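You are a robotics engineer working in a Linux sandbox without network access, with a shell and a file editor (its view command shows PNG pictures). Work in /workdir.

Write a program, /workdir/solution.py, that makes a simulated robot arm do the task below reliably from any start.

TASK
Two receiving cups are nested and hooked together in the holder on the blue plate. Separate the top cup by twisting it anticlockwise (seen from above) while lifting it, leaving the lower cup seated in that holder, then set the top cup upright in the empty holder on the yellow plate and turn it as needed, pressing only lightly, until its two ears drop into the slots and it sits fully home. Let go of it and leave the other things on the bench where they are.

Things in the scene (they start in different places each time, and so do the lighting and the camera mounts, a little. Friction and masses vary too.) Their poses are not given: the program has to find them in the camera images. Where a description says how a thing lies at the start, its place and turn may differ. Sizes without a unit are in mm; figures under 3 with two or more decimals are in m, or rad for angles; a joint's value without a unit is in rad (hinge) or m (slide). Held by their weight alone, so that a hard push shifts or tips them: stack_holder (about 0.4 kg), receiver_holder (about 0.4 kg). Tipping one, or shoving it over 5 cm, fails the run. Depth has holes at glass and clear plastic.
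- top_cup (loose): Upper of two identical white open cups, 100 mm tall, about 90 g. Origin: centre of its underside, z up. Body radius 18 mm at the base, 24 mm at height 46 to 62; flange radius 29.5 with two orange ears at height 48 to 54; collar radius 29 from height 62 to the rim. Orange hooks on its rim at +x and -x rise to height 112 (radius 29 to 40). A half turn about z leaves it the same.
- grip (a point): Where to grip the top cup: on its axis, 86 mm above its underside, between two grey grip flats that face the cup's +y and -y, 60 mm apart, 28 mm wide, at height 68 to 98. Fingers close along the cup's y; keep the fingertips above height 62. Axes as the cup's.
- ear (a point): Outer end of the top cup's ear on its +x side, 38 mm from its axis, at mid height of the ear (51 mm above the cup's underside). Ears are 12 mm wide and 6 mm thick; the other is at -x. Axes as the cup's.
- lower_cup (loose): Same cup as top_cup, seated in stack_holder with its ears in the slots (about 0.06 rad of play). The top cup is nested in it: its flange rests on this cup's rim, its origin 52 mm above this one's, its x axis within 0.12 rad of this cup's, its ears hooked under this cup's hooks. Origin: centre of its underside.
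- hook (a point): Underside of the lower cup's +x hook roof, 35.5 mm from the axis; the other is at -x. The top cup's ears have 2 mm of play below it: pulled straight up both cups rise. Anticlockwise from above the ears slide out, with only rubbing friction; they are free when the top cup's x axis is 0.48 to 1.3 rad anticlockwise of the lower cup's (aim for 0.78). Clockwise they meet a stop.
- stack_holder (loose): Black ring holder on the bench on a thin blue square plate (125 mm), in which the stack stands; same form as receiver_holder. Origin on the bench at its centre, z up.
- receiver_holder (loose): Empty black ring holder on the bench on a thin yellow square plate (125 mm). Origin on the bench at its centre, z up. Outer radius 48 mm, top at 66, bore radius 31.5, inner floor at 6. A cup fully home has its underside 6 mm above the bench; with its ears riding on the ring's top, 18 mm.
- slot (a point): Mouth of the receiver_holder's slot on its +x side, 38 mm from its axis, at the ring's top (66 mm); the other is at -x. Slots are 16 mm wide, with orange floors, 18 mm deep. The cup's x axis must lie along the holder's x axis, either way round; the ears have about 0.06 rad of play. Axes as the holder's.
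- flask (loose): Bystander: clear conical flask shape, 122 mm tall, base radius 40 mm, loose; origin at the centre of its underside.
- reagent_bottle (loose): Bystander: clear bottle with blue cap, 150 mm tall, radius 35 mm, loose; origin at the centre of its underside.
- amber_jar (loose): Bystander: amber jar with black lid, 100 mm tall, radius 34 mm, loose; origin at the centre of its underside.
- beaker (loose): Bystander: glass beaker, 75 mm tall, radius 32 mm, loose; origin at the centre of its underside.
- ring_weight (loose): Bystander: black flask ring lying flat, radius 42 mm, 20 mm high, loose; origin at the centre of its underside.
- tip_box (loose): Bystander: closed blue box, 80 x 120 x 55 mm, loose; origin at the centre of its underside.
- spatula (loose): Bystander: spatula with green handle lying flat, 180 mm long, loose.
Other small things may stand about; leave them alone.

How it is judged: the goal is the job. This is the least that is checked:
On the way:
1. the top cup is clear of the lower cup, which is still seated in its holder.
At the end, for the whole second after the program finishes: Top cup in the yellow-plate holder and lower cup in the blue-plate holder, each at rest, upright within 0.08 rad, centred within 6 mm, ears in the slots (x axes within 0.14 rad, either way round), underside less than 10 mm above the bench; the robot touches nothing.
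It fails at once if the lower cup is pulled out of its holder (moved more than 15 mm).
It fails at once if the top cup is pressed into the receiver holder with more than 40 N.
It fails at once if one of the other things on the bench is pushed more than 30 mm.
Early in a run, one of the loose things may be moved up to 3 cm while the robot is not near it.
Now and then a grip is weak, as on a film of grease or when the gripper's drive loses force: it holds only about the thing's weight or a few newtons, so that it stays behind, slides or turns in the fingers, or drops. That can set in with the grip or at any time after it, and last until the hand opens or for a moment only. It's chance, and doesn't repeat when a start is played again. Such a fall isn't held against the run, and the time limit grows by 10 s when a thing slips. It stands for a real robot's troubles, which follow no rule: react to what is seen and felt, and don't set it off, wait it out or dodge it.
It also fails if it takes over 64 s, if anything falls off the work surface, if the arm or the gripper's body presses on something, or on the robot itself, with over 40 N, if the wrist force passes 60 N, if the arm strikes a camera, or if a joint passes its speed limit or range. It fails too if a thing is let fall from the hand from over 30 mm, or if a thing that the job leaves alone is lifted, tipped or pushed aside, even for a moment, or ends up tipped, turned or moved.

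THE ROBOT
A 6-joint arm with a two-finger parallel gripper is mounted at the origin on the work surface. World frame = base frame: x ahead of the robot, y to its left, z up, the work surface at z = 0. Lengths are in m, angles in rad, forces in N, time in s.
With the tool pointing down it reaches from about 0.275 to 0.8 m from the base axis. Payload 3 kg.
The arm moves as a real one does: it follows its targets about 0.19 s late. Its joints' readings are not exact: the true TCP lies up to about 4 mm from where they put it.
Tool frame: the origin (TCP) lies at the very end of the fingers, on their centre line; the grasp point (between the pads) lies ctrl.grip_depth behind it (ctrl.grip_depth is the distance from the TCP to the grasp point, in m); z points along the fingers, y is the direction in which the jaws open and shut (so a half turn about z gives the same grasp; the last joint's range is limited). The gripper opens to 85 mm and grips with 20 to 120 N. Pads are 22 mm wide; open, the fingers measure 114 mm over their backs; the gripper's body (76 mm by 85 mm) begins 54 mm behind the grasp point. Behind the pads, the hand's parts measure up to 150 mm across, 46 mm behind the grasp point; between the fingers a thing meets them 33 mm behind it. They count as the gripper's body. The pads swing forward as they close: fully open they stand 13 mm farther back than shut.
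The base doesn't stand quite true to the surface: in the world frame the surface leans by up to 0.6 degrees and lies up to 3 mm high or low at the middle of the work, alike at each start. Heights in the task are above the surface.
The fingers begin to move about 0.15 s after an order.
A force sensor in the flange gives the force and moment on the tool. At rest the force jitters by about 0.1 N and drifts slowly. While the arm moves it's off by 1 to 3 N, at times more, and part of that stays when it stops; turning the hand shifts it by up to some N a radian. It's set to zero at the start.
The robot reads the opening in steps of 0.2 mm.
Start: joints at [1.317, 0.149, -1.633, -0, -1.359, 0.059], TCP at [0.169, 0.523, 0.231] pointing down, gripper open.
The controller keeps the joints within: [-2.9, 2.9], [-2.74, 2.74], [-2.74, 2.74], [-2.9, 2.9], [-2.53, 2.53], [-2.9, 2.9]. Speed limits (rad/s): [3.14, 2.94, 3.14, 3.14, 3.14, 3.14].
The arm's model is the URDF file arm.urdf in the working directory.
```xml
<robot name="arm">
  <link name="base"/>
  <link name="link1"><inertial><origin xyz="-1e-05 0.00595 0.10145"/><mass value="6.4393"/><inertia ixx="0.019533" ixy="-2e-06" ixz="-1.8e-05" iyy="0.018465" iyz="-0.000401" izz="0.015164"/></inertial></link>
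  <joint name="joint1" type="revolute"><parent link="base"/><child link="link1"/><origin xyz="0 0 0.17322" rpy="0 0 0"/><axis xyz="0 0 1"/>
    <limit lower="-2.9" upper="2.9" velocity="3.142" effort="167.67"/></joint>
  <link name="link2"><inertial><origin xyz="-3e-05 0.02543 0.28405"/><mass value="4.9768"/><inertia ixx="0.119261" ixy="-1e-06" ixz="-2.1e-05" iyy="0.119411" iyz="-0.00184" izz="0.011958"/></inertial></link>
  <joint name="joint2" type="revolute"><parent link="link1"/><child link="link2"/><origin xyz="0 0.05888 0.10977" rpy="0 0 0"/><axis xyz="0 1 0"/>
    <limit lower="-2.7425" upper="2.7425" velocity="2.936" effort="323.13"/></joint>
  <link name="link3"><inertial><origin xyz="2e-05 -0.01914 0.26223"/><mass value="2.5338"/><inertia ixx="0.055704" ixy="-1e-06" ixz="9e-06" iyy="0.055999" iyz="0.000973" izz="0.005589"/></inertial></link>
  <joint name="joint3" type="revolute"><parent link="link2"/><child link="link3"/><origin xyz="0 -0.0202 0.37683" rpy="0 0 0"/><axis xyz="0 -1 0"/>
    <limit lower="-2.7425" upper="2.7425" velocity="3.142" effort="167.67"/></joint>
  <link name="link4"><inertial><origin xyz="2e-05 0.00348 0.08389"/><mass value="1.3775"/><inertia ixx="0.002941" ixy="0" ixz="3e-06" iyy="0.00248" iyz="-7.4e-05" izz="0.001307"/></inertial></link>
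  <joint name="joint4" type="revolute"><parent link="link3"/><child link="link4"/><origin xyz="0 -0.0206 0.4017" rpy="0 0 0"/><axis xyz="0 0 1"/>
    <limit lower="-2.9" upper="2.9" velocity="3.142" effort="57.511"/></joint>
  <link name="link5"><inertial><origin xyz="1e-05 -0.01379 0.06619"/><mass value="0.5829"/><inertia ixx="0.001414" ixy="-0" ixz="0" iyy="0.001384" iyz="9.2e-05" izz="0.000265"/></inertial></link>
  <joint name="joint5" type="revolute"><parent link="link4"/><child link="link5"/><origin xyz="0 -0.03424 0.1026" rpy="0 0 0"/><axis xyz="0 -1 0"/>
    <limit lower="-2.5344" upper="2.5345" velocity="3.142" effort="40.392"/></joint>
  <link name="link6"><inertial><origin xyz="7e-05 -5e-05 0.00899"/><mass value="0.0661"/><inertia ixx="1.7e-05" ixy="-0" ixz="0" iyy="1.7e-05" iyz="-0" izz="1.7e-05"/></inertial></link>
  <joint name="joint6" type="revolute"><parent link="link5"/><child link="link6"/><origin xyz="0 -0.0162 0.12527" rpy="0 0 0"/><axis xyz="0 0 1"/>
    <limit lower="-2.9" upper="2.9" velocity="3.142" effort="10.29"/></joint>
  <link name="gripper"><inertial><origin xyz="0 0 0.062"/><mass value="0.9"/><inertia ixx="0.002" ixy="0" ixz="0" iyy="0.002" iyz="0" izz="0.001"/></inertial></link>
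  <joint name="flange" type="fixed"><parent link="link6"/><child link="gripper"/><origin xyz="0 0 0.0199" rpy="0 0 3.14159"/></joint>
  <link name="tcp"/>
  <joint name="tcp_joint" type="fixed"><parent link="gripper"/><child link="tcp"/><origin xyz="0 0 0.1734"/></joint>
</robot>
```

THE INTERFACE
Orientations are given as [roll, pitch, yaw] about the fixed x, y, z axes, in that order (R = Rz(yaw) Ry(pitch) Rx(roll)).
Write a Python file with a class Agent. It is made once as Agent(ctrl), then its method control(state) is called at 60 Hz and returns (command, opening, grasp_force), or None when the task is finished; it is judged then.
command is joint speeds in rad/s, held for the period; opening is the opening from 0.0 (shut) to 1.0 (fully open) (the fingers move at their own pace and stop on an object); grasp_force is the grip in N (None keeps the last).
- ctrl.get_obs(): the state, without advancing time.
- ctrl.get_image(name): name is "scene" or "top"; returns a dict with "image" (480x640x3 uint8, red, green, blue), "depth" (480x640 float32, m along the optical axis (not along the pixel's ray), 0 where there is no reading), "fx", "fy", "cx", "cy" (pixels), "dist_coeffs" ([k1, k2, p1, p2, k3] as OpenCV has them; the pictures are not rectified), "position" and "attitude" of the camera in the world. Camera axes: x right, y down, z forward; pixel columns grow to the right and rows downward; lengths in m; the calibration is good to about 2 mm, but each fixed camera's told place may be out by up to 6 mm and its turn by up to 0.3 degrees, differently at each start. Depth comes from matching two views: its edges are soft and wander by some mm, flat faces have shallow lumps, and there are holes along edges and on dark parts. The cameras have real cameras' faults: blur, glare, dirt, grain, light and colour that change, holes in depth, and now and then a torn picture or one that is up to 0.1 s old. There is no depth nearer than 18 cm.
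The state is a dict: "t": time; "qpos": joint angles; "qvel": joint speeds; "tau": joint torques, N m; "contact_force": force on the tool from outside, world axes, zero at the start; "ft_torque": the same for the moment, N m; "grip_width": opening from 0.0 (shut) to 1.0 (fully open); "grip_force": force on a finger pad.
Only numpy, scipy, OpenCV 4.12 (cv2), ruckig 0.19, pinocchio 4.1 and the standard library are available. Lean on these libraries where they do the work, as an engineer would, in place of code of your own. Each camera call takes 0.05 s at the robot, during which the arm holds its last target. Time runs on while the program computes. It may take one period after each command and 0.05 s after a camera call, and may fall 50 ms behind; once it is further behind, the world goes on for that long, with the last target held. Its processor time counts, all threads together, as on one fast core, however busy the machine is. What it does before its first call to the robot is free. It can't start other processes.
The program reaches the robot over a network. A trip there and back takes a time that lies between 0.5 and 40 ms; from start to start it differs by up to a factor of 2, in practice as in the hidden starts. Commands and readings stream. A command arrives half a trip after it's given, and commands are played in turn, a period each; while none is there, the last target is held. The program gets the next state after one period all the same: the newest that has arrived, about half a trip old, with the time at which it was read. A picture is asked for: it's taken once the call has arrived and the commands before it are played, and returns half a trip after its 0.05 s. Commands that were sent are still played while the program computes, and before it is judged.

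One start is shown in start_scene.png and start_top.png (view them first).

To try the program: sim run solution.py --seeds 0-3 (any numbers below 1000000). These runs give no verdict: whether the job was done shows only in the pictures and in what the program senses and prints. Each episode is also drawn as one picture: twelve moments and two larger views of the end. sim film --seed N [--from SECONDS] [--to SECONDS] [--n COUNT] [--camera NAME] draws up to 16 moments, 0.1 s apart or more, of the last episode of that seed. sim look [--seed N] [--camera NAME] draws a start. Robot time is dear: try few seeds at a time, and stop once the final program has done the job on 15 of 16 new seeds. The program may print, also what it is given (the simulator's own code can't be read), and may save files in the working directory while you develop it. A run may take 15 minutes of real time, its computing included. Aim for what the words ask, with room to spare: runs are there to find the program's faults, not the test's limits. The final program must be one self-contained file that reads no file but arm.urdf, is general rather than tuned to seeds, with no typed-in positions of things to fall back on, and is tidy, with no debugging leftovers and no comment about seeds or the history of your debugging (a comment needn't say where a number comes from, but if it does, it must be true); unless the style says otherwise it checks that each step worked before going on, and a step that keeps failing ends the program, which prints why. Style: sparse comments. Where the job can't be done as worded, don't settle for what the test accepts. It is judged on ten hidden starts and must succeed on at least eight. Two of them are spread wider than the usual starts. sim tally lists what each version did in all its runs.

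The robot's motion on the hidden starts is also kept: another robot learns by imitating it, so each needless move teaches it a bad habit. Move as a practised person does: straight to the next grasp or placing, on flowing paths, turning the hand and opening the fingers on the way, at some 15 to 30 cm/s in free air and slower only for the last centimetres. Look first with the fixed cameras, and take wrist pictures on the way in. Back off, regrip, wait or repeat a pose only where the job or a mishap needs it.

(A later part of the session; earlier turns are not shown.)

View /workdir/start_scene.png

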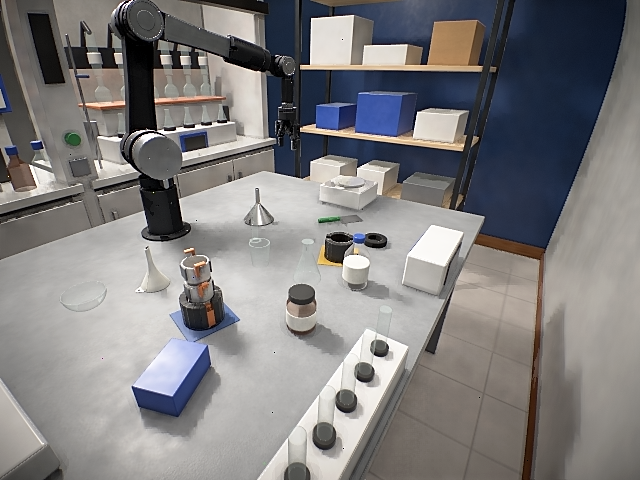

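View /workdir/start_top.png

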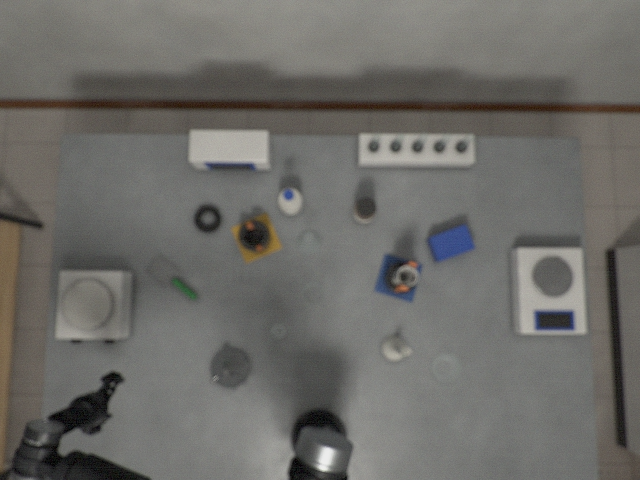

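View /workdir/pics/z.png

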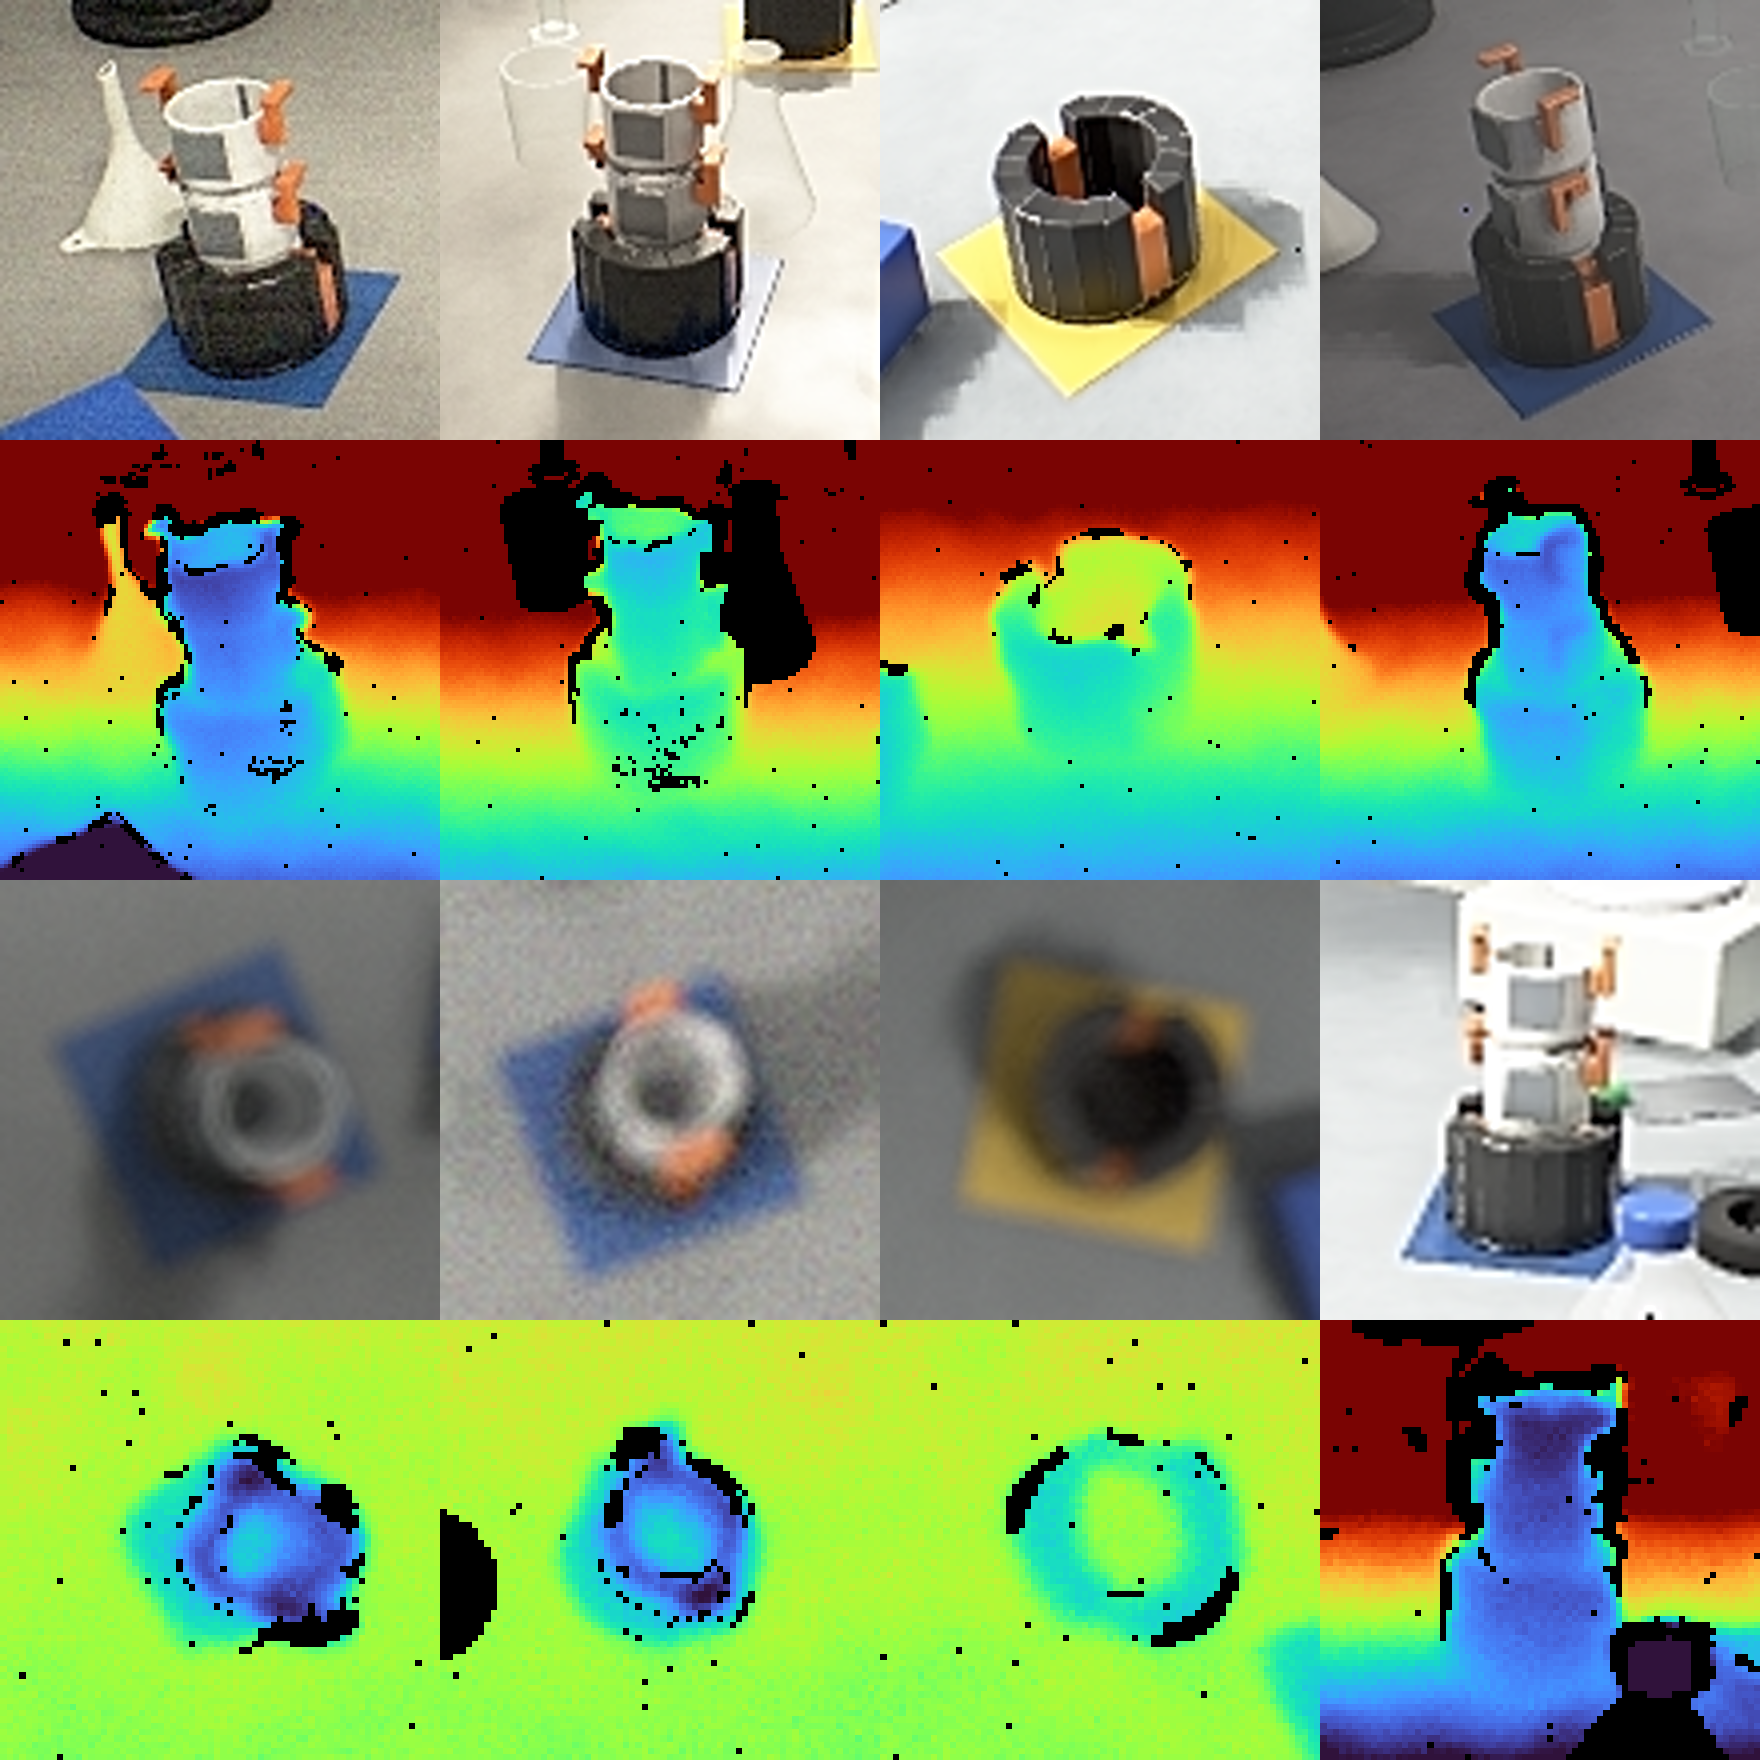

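```bash
cd /workdir; cat > dev/dep.py <<'E'
import pickle,cv2,numpy as np
from scipy.spatial.transform import Rotation as Rot
S=[pickle.load(open('data/snap_%02d.pkl'%k,'rb')) for k in range(16)]
def cloud(f):
    K=np.array([[f['fx'],0,f['cx']],[0,f['fy'],f['cy']],[0,0,1]])
    uv=np.stack(np.meshgrid(np.arange(640.),np.arange(480.)),-1).reshape(-1,1,2)
    n=cv2.undistortPoints(uv,K,f['dist_coeffs']).reshape(480,640,2)
    P=np.dstack([n,np.ones((480,640))])*f['depth'][...,None]
    return P@Rot.from_euler('xyz',f['attitude']).as_matrix().T+f['position']
out=[];C=[]
for k,s in enumerate(S):
    row=[]
    for j in range(6):
        f=s['fr'][j];P=cloud(f)
        m=(f['depth']>0)&(P[...,0]>.25)&(P[...,0]<.8)&(abs(P[...,1])<.45)&(abs(P[...,2])<.02)
        A=np.dstack([P[...,0]-.5,P[...,1],np.ones((480,640))]);w=m
        for it in range(4):
            c=np.linalg.lstsq(A[w],P[w][:,2],rcond=None)[0];r=P[...,2]-A@c;w=m&(abs(r)<2.5*r[w].std())
        if j<2: row+=[*(c*1e3),r[w].std()*1e3]
        if k<2 and j<4: out.append(cv2.applyColorMap(np.clip(r/0.008*128+128,0,255).astype(np.uint8),cv2.COLORMAP_TURBO))
    print(k,np.round(row,1));C.append(row)
print(np.mean(C,0).round(1),np.std(C,0).round(1))
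cv2.imwrite('pics/z.png',np.vstack([np.hstack([out[0],out[2],out[4]]),np.hstack([out[1],out[3],out[5]])]))
E
python3 dev/dep.py
```

View /workdir/pics/z.png

```text
0 [ 3.2  9.7  2.7  4.1  0.1 12.   7.9  1.7]
1 [ 3.3 12.6 -0.5  4.3  5.8 10.6 -4.3  1.7]
2 [ 7.2  8.1  1.4  4.2  6.  14.4 -3.5  1.6]
3 [ 6.1  5.1  0.2  4.2  6.7  6.7 -5.5  1.7]
4 [1.9 8.4 0.4 4.2 2.3 9.3 0.8 1.7]
5 [  4.5   7.9 -11.1   4.    2.1   6.2   0.    1.7]
6 [ 6.8  4.5 -4.2  4.1  7.8  8.4 -0.6  1.7]
7 [9.  8.1 2.5 4.1 1.4 9.3 1.7 1.7]
8 [ 5.8  8.9  1.4  4.2  7.6  4.2 -2.3  1.8]
9 [ 6.8  7.6 -0.7  4.2  7.  13.6 -0.3  1.6]
10 [ 4.6 11.7 -6.4  4.2  9.4  9.7 -0.4  1.7]
11 [ 3.2  6.9  1.7  4.2  2.5  6.9 -3.   1.7]
12 [ 6.3 10.9 -5.6  4.2  9.3  6.1 -9.1  1.8]
13 [ 8.8  9.7  5.9  4.1  6.8  7.3 -0.6  1.8]
14 [ 5.8  7.   3.9  4.2  5.4 12.8  0.2  1.7]
15 [ 2.1 11.  -4.1  4.3  4.7 12.6 -2.2  1.7]
[ 5.3  8.6 -0.8  4.2  5.3  9.4 -1.3  1.7] [2.1 2.2 4.3 0.1 2.8 3.  3.5 0. ]
```

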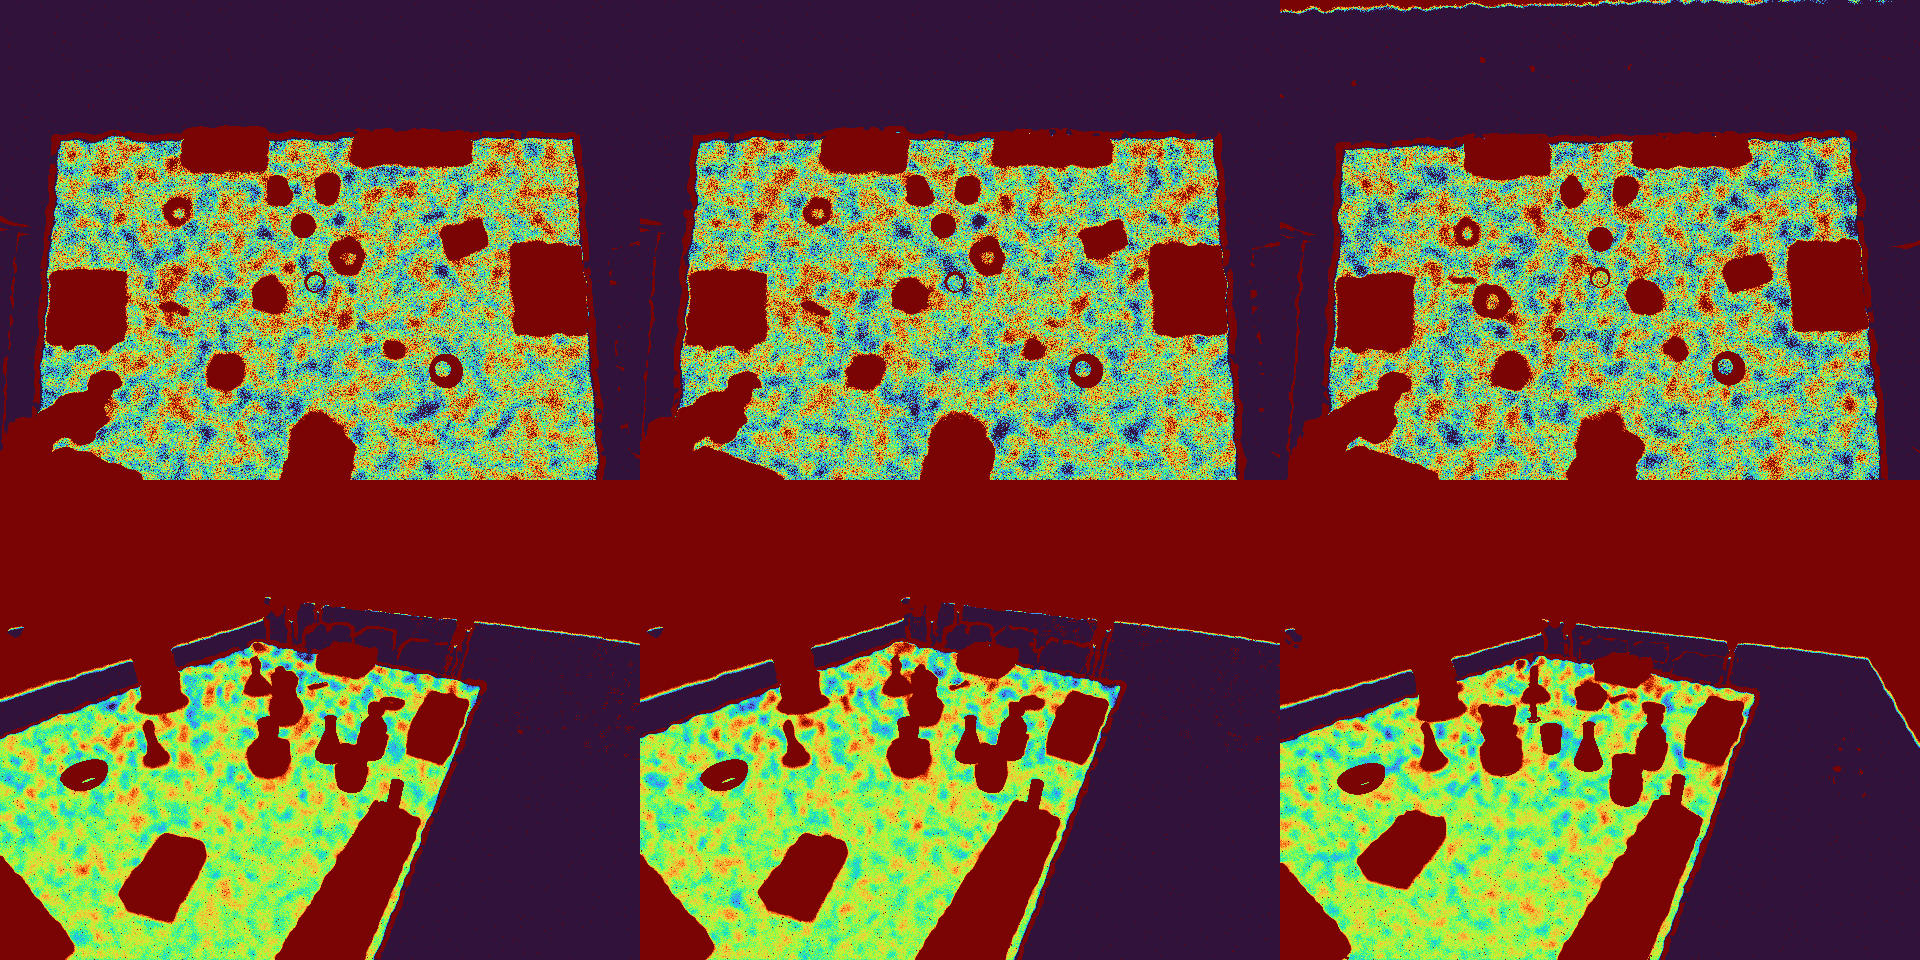

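```bash
cd /workdir; cat > dev/vis.py <<'E'
import cv2
import numpy as np
from scipy.spatial.transform import Rotation

cv2.setNumThreads(1)
MM = 1e-3
BACK, PLATE, RING, RING_TOP, BORE, ORANGE, WHITE, INSIDE, FLAT, HAND, RIM, PAD = range(12)
CLASSES = 12

def pose(xyz=(0, 0, 0), yaw=0.0):
    c, s = np.cos(yaw), np.sin(yaw)
    return np.array([[c, -s, 0, xyz[0]], [s, c, 0, xyz[1]], [0, 0, 1, xyz[2]], [0, 0, 0, 1.0]])

def apply(T, points):
    return points @ T[:3, :3].T + T[:3, 3]

def yaw_of(T):
    return np.arctan2(T[1, 0], T[0, 0])

def wrap(a, period=np.pi):
    return (a + period / 2) % period - period / 2

def band(r0, z0, r1, z1, label, angles=np.linspace(0, 2 * np.pi, 21)):
    at = lambda r, a, z: (r * np.cos(a), r * np.sin(a), z)
    return [([at(r0, a, z0), at(r0, b, z0), at(r1, b, z1), at(r1, a, z1)], label)
            for a, b in zip(angles, angles[1:])]

def box(x, y, z, label):
    v = np.array([(i, j, k) for i in x for j in y for k in z], float)
    sides = (0, 1, 3, 2), (4, 6, 7, 5), (0, 4, 5, 1), (2, 3, 7, 6), (0, 2, 6, 4), (1, 5, 7, 3)
    return [(v[list(s)], label) for s in sides]

def twice(faces):
    return faces + [(np.array(q) * (-1, -1, 1), label) for q, label in faces]

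def mesh(faces):
    return np.array([q for q, _ in faces], float) * MM, np.array([label for _, label in faces])

def holder_faces(ro=48,ri=31.5,pz=2,sw=8,so=48,si=31.5,ph=62.5):
    arc = np.linspace(0.2, np.pi - 0.2, 12)
    half = band(ro, 66, ri, 66, RING_TOP, arc)
    for lo, hi in ((pz, 24), (24, 48), (48, 66)):
        half += band(ro, lo, ro, hi, RING, arc) + band(ri, hi, ri, max(lo, 6), BORE, arc)
    for lo, hi in ((pz, 24), (24, 48)):
        half += box((si, so), (-sw, sw), (lo, hi), ORANGE)[:2]
    half += box((si, so), (-sw, sw), (47, 48), ORANGE)[5:]
    half += box((31, 47), (8, 9), (48, 66), RING)[2:3] + box((31, 47), (-9, -8), (48, 66), RING)[3:4]
    return twice(half) + band(ri, 6, 0, 6, BORE) + box((-ph, ph), (-ph, ph), (0, pz), PLATE)[5:]

def cup_faces(seated=False, y0=-16,y1=-10,y2=9,zp=86,x0=29,x1=40,xp0=29,xp1=40,xr0=31,rc=29,rw=26.5):
    f = band(24, 54, 24, 62, WHITE) + band(29.5, 48, 29.5, 54, WHITE) + band(29.5, 54, 24, 54, RIM)
    f += band(rc, 62, rc, 81, WHITE) + band(rc, 81, rc, 100, WHITE) + band(rc, 100, rw, 100, RIM)
    f += band(rw, 100, rw, 81, INSIDE) + band(rw, 81, rw, 62, INSIDE) + band(rw, 62, 0, 50, INSIDE)
    if not seated:
        f += band(18, 0, 21, 23, WHITE) + band(21, 23, 24, 46, WHITE) + band(24, 46, 24, 48, WHITE)
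    half = box((29.5, 38), (-6, 6), (48, 54), ORANGE)
    half += box((xp0, xp1), (y0, y1), (zp, 108), ORANGE) + box((xr0, x1), (y0, y2), (108, 112), ORANGE)
    for x in (-14, 0):
        for z in ((68,81),(81,98)):
            half += box((x, x + 14), (26, 30), z, FLAT)[3:4]
    return f + twice(half)

HOLDER, CUP, SEATED_CUP = mesh(holder_faces()), mesh(cup_faces()), mesh(cup_faces(True))

class Camera:
    def __init__(self, shot, blur):
        self.f = np.array([shot["fx"], shot["fy"]])
        self.c = np.array([shot["cx"], shot["cy"]])
        self.K = np.array([[shot["fx"], 0, shot["cx"]], [0, shot["fy"], shot["cy"]], [0, 0, 1]])
        self.dist = np.array(shot["dist_coeffs"], float)
        self.R = Rotation.from_euler("xyz", shot["attitude"]).as_matrix()
        self.p = np.array(shot["position"], float)
        self.blur = blur

    def project(self, points):
        v = (points - self.p) @ self.R
        x, y = v[..., 0] / v[..., 2], v[..., 1] / v[..., 2]
        k1, k2, p1, p2, k3 = self.dist
        r2 = x * x + y * y
        g = 1 + r2 * (k1 + r2 * (k2 + r2 * k3))
        xy = np.stack([x * g + 2 * p1 * x * y + p2 * (r2 + 2 * x * x), y * g + 2 * p2 * x * y + p1 * (r2 + 2 * y * y)], -1)
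        return xy * self.f + self.c

    def rays(self, uv):
        n = cv2.undistortPoints(np.asarray(uv, float).reshape(-1, 1, 2), self.K, self.dist)[:, 0]
        return np.column_stack([n, np.ones(len(n))]) @ self.R.T

    def cloud(self, depth, step):
        v, u = np.mgrid[0:depth.shape[0]:step, 0:depth.shape[1]:step]
        d = depth[v, u]
        return self.p + self.rays(np.column_stack([u[d > 0], v[d > 0]])) * d[d > 0, None]

    def level(self, depth):
        P = self.cloud(depth, 5)
        P = P[(np.hypot(P[:, 0], P[:, 1]) < 0.85) & (P[:, 0] > 0.2) & (abs(P[:, 2]) < 0.03)]
        A = np.column_stack([P[:, :2] - self.p[:2], np.ones(len(P))])
        keep = np.ones(len(P), bool)
        for _ in range(6):
            c = np.linalg.lstsq(A[keep], P[keep, 2], rcond=None)[0]
            r = P[:, 2] - A @ c
            keep = abs(r) < 2.5 * r[keep].std()
        self.R = Rotation.from_rotvec([-c[1], c[0], 0]).as_matrix() @ self.R
        self.p[2] -= c[2]
        return c

SS = 4
def render(cam, parts, window):
    u0, v0, w, h = window
    quads = np.concatenate([apply(T, m[0]) for m, T in parts])
    labels = np.concatenate([m[1] for m, _ in parts])
    sight = quads.mean(1) - cam.p
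    normal = np.cross(quads[:, 2] - quads[:, 0], quads[:, 3] - quads[:, 1])
    front = np.flatnonzero((normal * sight).sum(1) < 0)
    order = front[np.argsort(-(sight[front] ** 2).sum(1) - 10.0 * (labels[front] == PLATE))]
    uv = np.rint(((cam.project(quads[order]) - (u0, v0) + 0.5) * SS - 0.5) * 16).astype(np.int32)
    canvas = np.zeros((h * SS, w * SS), np.uint8)
    for corners, label in zip(uv, labels[order].tolist()):
        cv2.fillConvexPoly(canvas, corners, label, cv2.LINE_8, 4)
    return canvas

def coverage(cam, parts, window):
    w, h = window[2:]
    canvas = render(cam, parts, window)
    cell = (np.arange(h * SS)[:, None] // SS * w + np.arange(w * SS) // SS) * CLASSES
    count = np.bincount((cell + canvas).ravel(), minlength=h * w * CLASSES)
    return cv2.GaussianBlur(count.reshape(h, w, CLASSES).astype(np.float32) / SS ** 2, (0, 0), cam.blur)

def window_of(cam, parts, margin):
    uv = cam.project(np.concatenate([apply(T, m[0][::2, 0::2]).reshape(-1,3) if False else apply(T, m[0]).reshape(-1, 3) for m, T in parts]))
    lo = np.clip(uv.min(0) - margin, 0, (630, 470)).astype(int)
    hi = np.clip(uv.max(0) + margin + 1, lo + 8, (640, 480)).astype(int)
    return (*lo, *(hi - lo))

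def features(image):
    r, g, b = cv2.split(np.asarray(image, np.float32))
    return cv2.merge([(r + g + b) / 3, r - b, 1.2 * (g - (r + b) / 2)])

def explain(cover, F, reach=3.0):
    h, w, n = cover.shape
    A = cover.reshape(-1, n)
    base = np.linalg.solve(A.T @ A + 0.05 * np.eye(n), A.T @ F.reshape(-1, 3) + 0.05 * F.mean((0, 1)))
    colour = np.broadcast_to(base.astype(np.float32), (h, w, n, 3)).copy()
    small = (max(2,int(w / reach)), max(2,int(h / reach)))
    def spread(x):
        return cv2.GaussianBlur(cv2.resize(x, small, interpolation=cv2.INTER_AREA), (0, 0), 1.0)
    pure = cover * cover
    weight = spread(pure)[..., None] + 0.02
    for _ in range(2):
        rest = F - np.einsum("hwn,hwnc->hwc", cover, colour)
        step = spread((pure[..., None] * rest[:, :, None]).reshape(h, w, -1)).reshape(small[1], small[0], n, 3) / weight
        colour += cv2.resize(step.reshape(small[1], small[0], -1), (w, h)).reshape(h, w, n, 3)
    return colour, F - np.einsum("hwn,hwnc->hwc", cover, colour)

def fit(cam, image, build, x, steps, sigma, rounds=5, dbg=None):
    x0 = np.array(x, float); x = x0.copy()
    window = u0, v0, w, h = window_of(cam, build(x), 7)
    F = features(image[v0:v0 + h, u0:u0 + w])
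    prior = np.diag(1 / np.square(sigma))
    for it in range(rounds):
        cover = coverage(cam, build(x), window)
        colour, rest = explain(cover, F)
        J = []
        for d in np.diag(steps):
            dc = coverage(cam, build(x + d), window) - coverage(cam, build(x - d), window)
            J.append(np.einsum("hwn,hwnc->hwc", dc, colour) / (2 * d.sum()))
        J = np.array(J).reshape(len(x), -1)
        e2 = (rest ** 2).sum(2)
        edge = cover.max(2) < 0.9
        s2 = np.median(e2[edge]) + 4
        W = np.repeat(1 / (4 * s2 + e2).ravel(), 3)
        H = (J * W) @ J.T
        dx = np.linalg.solve(H + prior, (J * W) @ rest.ravel() - prior @ (x - x0))
        x += 1.3*dx
    if dbg is not None:
        dbg.update(window=window, cover=cover, F=F, rest=rest, s2=s2, dx=dx, cost=np.log(4+e2).mean())
    return x, np.linalg.inv(H + prior)

def find_plates(cam, shot):
    cell = 3 * MM
    gx, gy = np.meshgrid(np.arange(0.1, 0.9, cell), np.arange(-0.6, 0.6, cell), indexing="ij")
    ground = np.dstack([gx, gy, 0 * gx])
    uv = cam.project(ground).astype(np.float32)
    r, g, b = cv2.split(cv2.GaussianBlur(cv2.remap(shot["image"], uv, None, cv2.INTER_LINEAR).astype(np.float32), (0, 0), 1))
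    depth = cv2.remap(shot["depth"], uv, None, cv2.INTER_NEAREST)
    height = np.where(depth > 0, cam.p[2] * (1 - depth / ((ground - cam.p) @ cam.R[:, 2])), 0.03).astype(np.float32)
    kx, ky = np.mgrid[-30:31, -30:31] * cell
    radius, angle = np.hypot(kx, ky), np.arctan2(ky, kx)
    mean = lambda x, k: cv2.filter2D(x, -1, (k / k.sum()).astype(np.float32))
    raised = np.clip(mean((height > 0.03).astype(np.float32), radius < 0.045) * 3, 0, 1)
    found = []
    for tint in ((b - r) / (r + g + b + 30), (r + g - 2 * b) / 2 / (r + g + b + 30)):
        tint = np.clip(tint - np.median(tint), 0, 0.15)
        low = tint * (height < 0.035)
        score = (mean(low, (radius > 0.05) & (radius < 0.07)) - 0.5*mean(tint, radius < 0.03)) * raised
        i, j = np.unravel_index(np.argmax(score[30:-30, 30:-30]), (score.shape[0] - 60, score.shape[1] - 60))
        patch = low[i:i + 61, j:j + 61] * ((radius > 0.064) & (radius < 0.088))
        yaw = np.angle(-(patch * np.exp(4j * angle)).sum()) / 4
        s2=score.copy(); s2[i:i+61,j:j+61]=0
        found.append((np.array([gx[i + 30, 0], gy[0, j + 30], yaw]), score[i + 30, j + 30], s2.max()))
    return found

def stack_parts(x, cup=None):
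    cup = cup or SEATED_CUP
    return [(HOLDER, pose((x[0], x[1], 0), x[2])), (cup, pose((x[0], x[1], 6 * MM), x[2])), (cup, pose((x[0], x[1], 58 * MM), x[3]))]
def holder_parts(x):
    return [(HOLDER, pose((x[0], x[1], 0), x[2]))]
PAL=np.array([[90,90,90],[200,120,0],[20,20,20],[60,60,60],[0,0,0],[30,120,255],[230,230,230],[170,170,170],[130,120,110],[40,0,40],[255,255,255],[120,0,120]],np.uint8)
def panel(cam,image,parts,size=300,window=None):
    u0,v0,w,h=window=window or window_of(cam,parts,7)
    cov=coverage(cam,parts,window);F=features(image[v0:v0+h,u0:u0+w]);col,rest=explain(cov,F)
    lab=render(cam,parts,window)
    s=size/max(w,h);sz=(int(w*s),int(h*s))
    a=cv2.resize(np.ascontiguousarray(image[v0:v0+h,u0:u0+w,::-1]).astype(np.uint8),sz,interpolation=cv2.INTER_CUBIC)
    l=cv2.resize(lab,sz,interpolation=cv2.INTER_NEAREST_EXACT)
    b=a.copy();b[(l!=np.roll(l,1,0))|(l!=np.roll(l,1,1))]=(0,255,0)
    out=np.zeros((size,size*3,3),np.uint8)
    for i,im in enumerate((a,b,cv2.resize(np.clip(128+2*rest[...,[2,0,1]],0,255).astype(np.uint8),sz,interpolation=0))): out[:sz[1],i*size:i*size+sz[0]]=im
    return out
E
cat > dev/t1.py <<'E'
import sys,pickle,time;sys.path.insert(0,'dev')
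from vis import *
np.set_printoptions(precision=1,suppress=True,linewidth=200)
S=[pickle.load(open('data/snap_%02d.pkl'%k,'rb')) for k in range(16)]
P=[];RES=[]
for k,s in enumerate(S):
    top=Camera(s['fr'][0],1.5);sc=Camera(s['fr'][1],0.6)
    t=time.time();top.level(s['fr'][0]['depth']);sc.level(s['fr'][1]['depth']);t1=time.time()
    f=find_plates(top,s['fr'][0]);t2=time.time()
    print(k,'t',round(t1-t,3),round(t2-t1,3),[(round(float(a[1]),3),round(float(a[2]),3)) for a in f])
    row=[];rr=[]
    for (x,_,_),b,n in zip(f,(stack_parts,holder_parts),(4,3)):
        R=[]
        for dy in (0,np.pi/2):
            x0=np.r_[x[:2],x[2]+dy,x[2]+dy][:n];d={}
            r=fit(top,s['fr'][0]['image'],b,x0,[.001,.001,.03,.05][:n],[.02,.02,.3,.1][:n],dbg=d);R.append((d['cost'],r[0],r[1]))
        R.sort(key=lambda r:r[0]);xt=R[0][1]
        T=[fit(top,s['fr'][j]['image'],b,xt,[.001,.001,.03,.05][:n],[.02,.02,.3,.1][:n])[0] for j in (0,2,4)]
        xs=fit(sc,s['fr'][1]['image'],b,xt,[.001,.001,.03,.05][:n],[.02,.02,.3,.1][:n],rounds=10)[0]
        t=time.time()
        Q=[fit(sc,s['fr'][j]['image'],b,xs,[.001,.001,.03,.05][:n],[.02,.02,.3,.1][:n])[0] for j in (1,3,5)]
        print('   ',round(float(R[1][0]-R[0][0]),2),(xt[:2]-x[:2])*1e3,np.mean(T,0)*1e3,np.std(T,0)*1e3,'scene-top',(np.mean(Q,0)-np.mean(T,0))*1e3,np.std(Q,0)*1e3,round((time.time()-t)/3,3))
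        row+=[panel(top,s['fr'][0]['image'],b(T[0]),150),panel(sc,s['fr'][1]['image'],b(Q[0]),150)]
        rr.append((np.mean(T,0),np.mean(Q,0)))
    P.append(np.hstack(row));RES.append(rr)
pickle.dump(RES,open('data/res.pkl','wb'))
cv2.imwrite('pics/z.png',np.vstack(P[:12]))
E
OMP_NUM_THREADS=1 OPENBLAS_NUM_THREADS=1 python3 dev/t1.py
```

View /workdir/pics/z.png

```text
0 t 0.011 0.083 [(0.092, 0.005), (0.109, 0.003)]
Traceback (most recent call last):
  File "/workdir/dev/t1.py", line 16, in <module>
    r=fit(top,s['fr'][0]['image'],b,x0,[.001,.001,.03,.05][:n],[.02,.02,.3,.1][:n],dbg=d);R.append((d['cost'],r[0],r[1]))
  File "/workdir/dev/vis.py", line 161, in fit
    colour, rest = explain(cover, F)
                   ~~~~~~~^^^^^^^^^^
  File "/workdir/dev/vis.py", line 147, in explain
    weight = spread(pure)[..., None] + 0.02
             ~~~~~~^^^^^^
  File "/workdir/dev/vis.py", line 145, in spread
    return cv2.GaussianBlur(cv2.resize(x, small, interpolation=cv2.INTER_AREA), (0, 0), 1.0)
                            ~~~~~~~~~~^^^^^^^^^^^^^^^^^^^^^^^^^^^^^^^^^^^^^^^^
cv2.error: OpenCV(4.12.0) /io/opencv/modules/imgproc/src/resize.cpp:4045: error: (-215:Assertion failed) func != 0 && cn <= 4 in function 'resize'
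```

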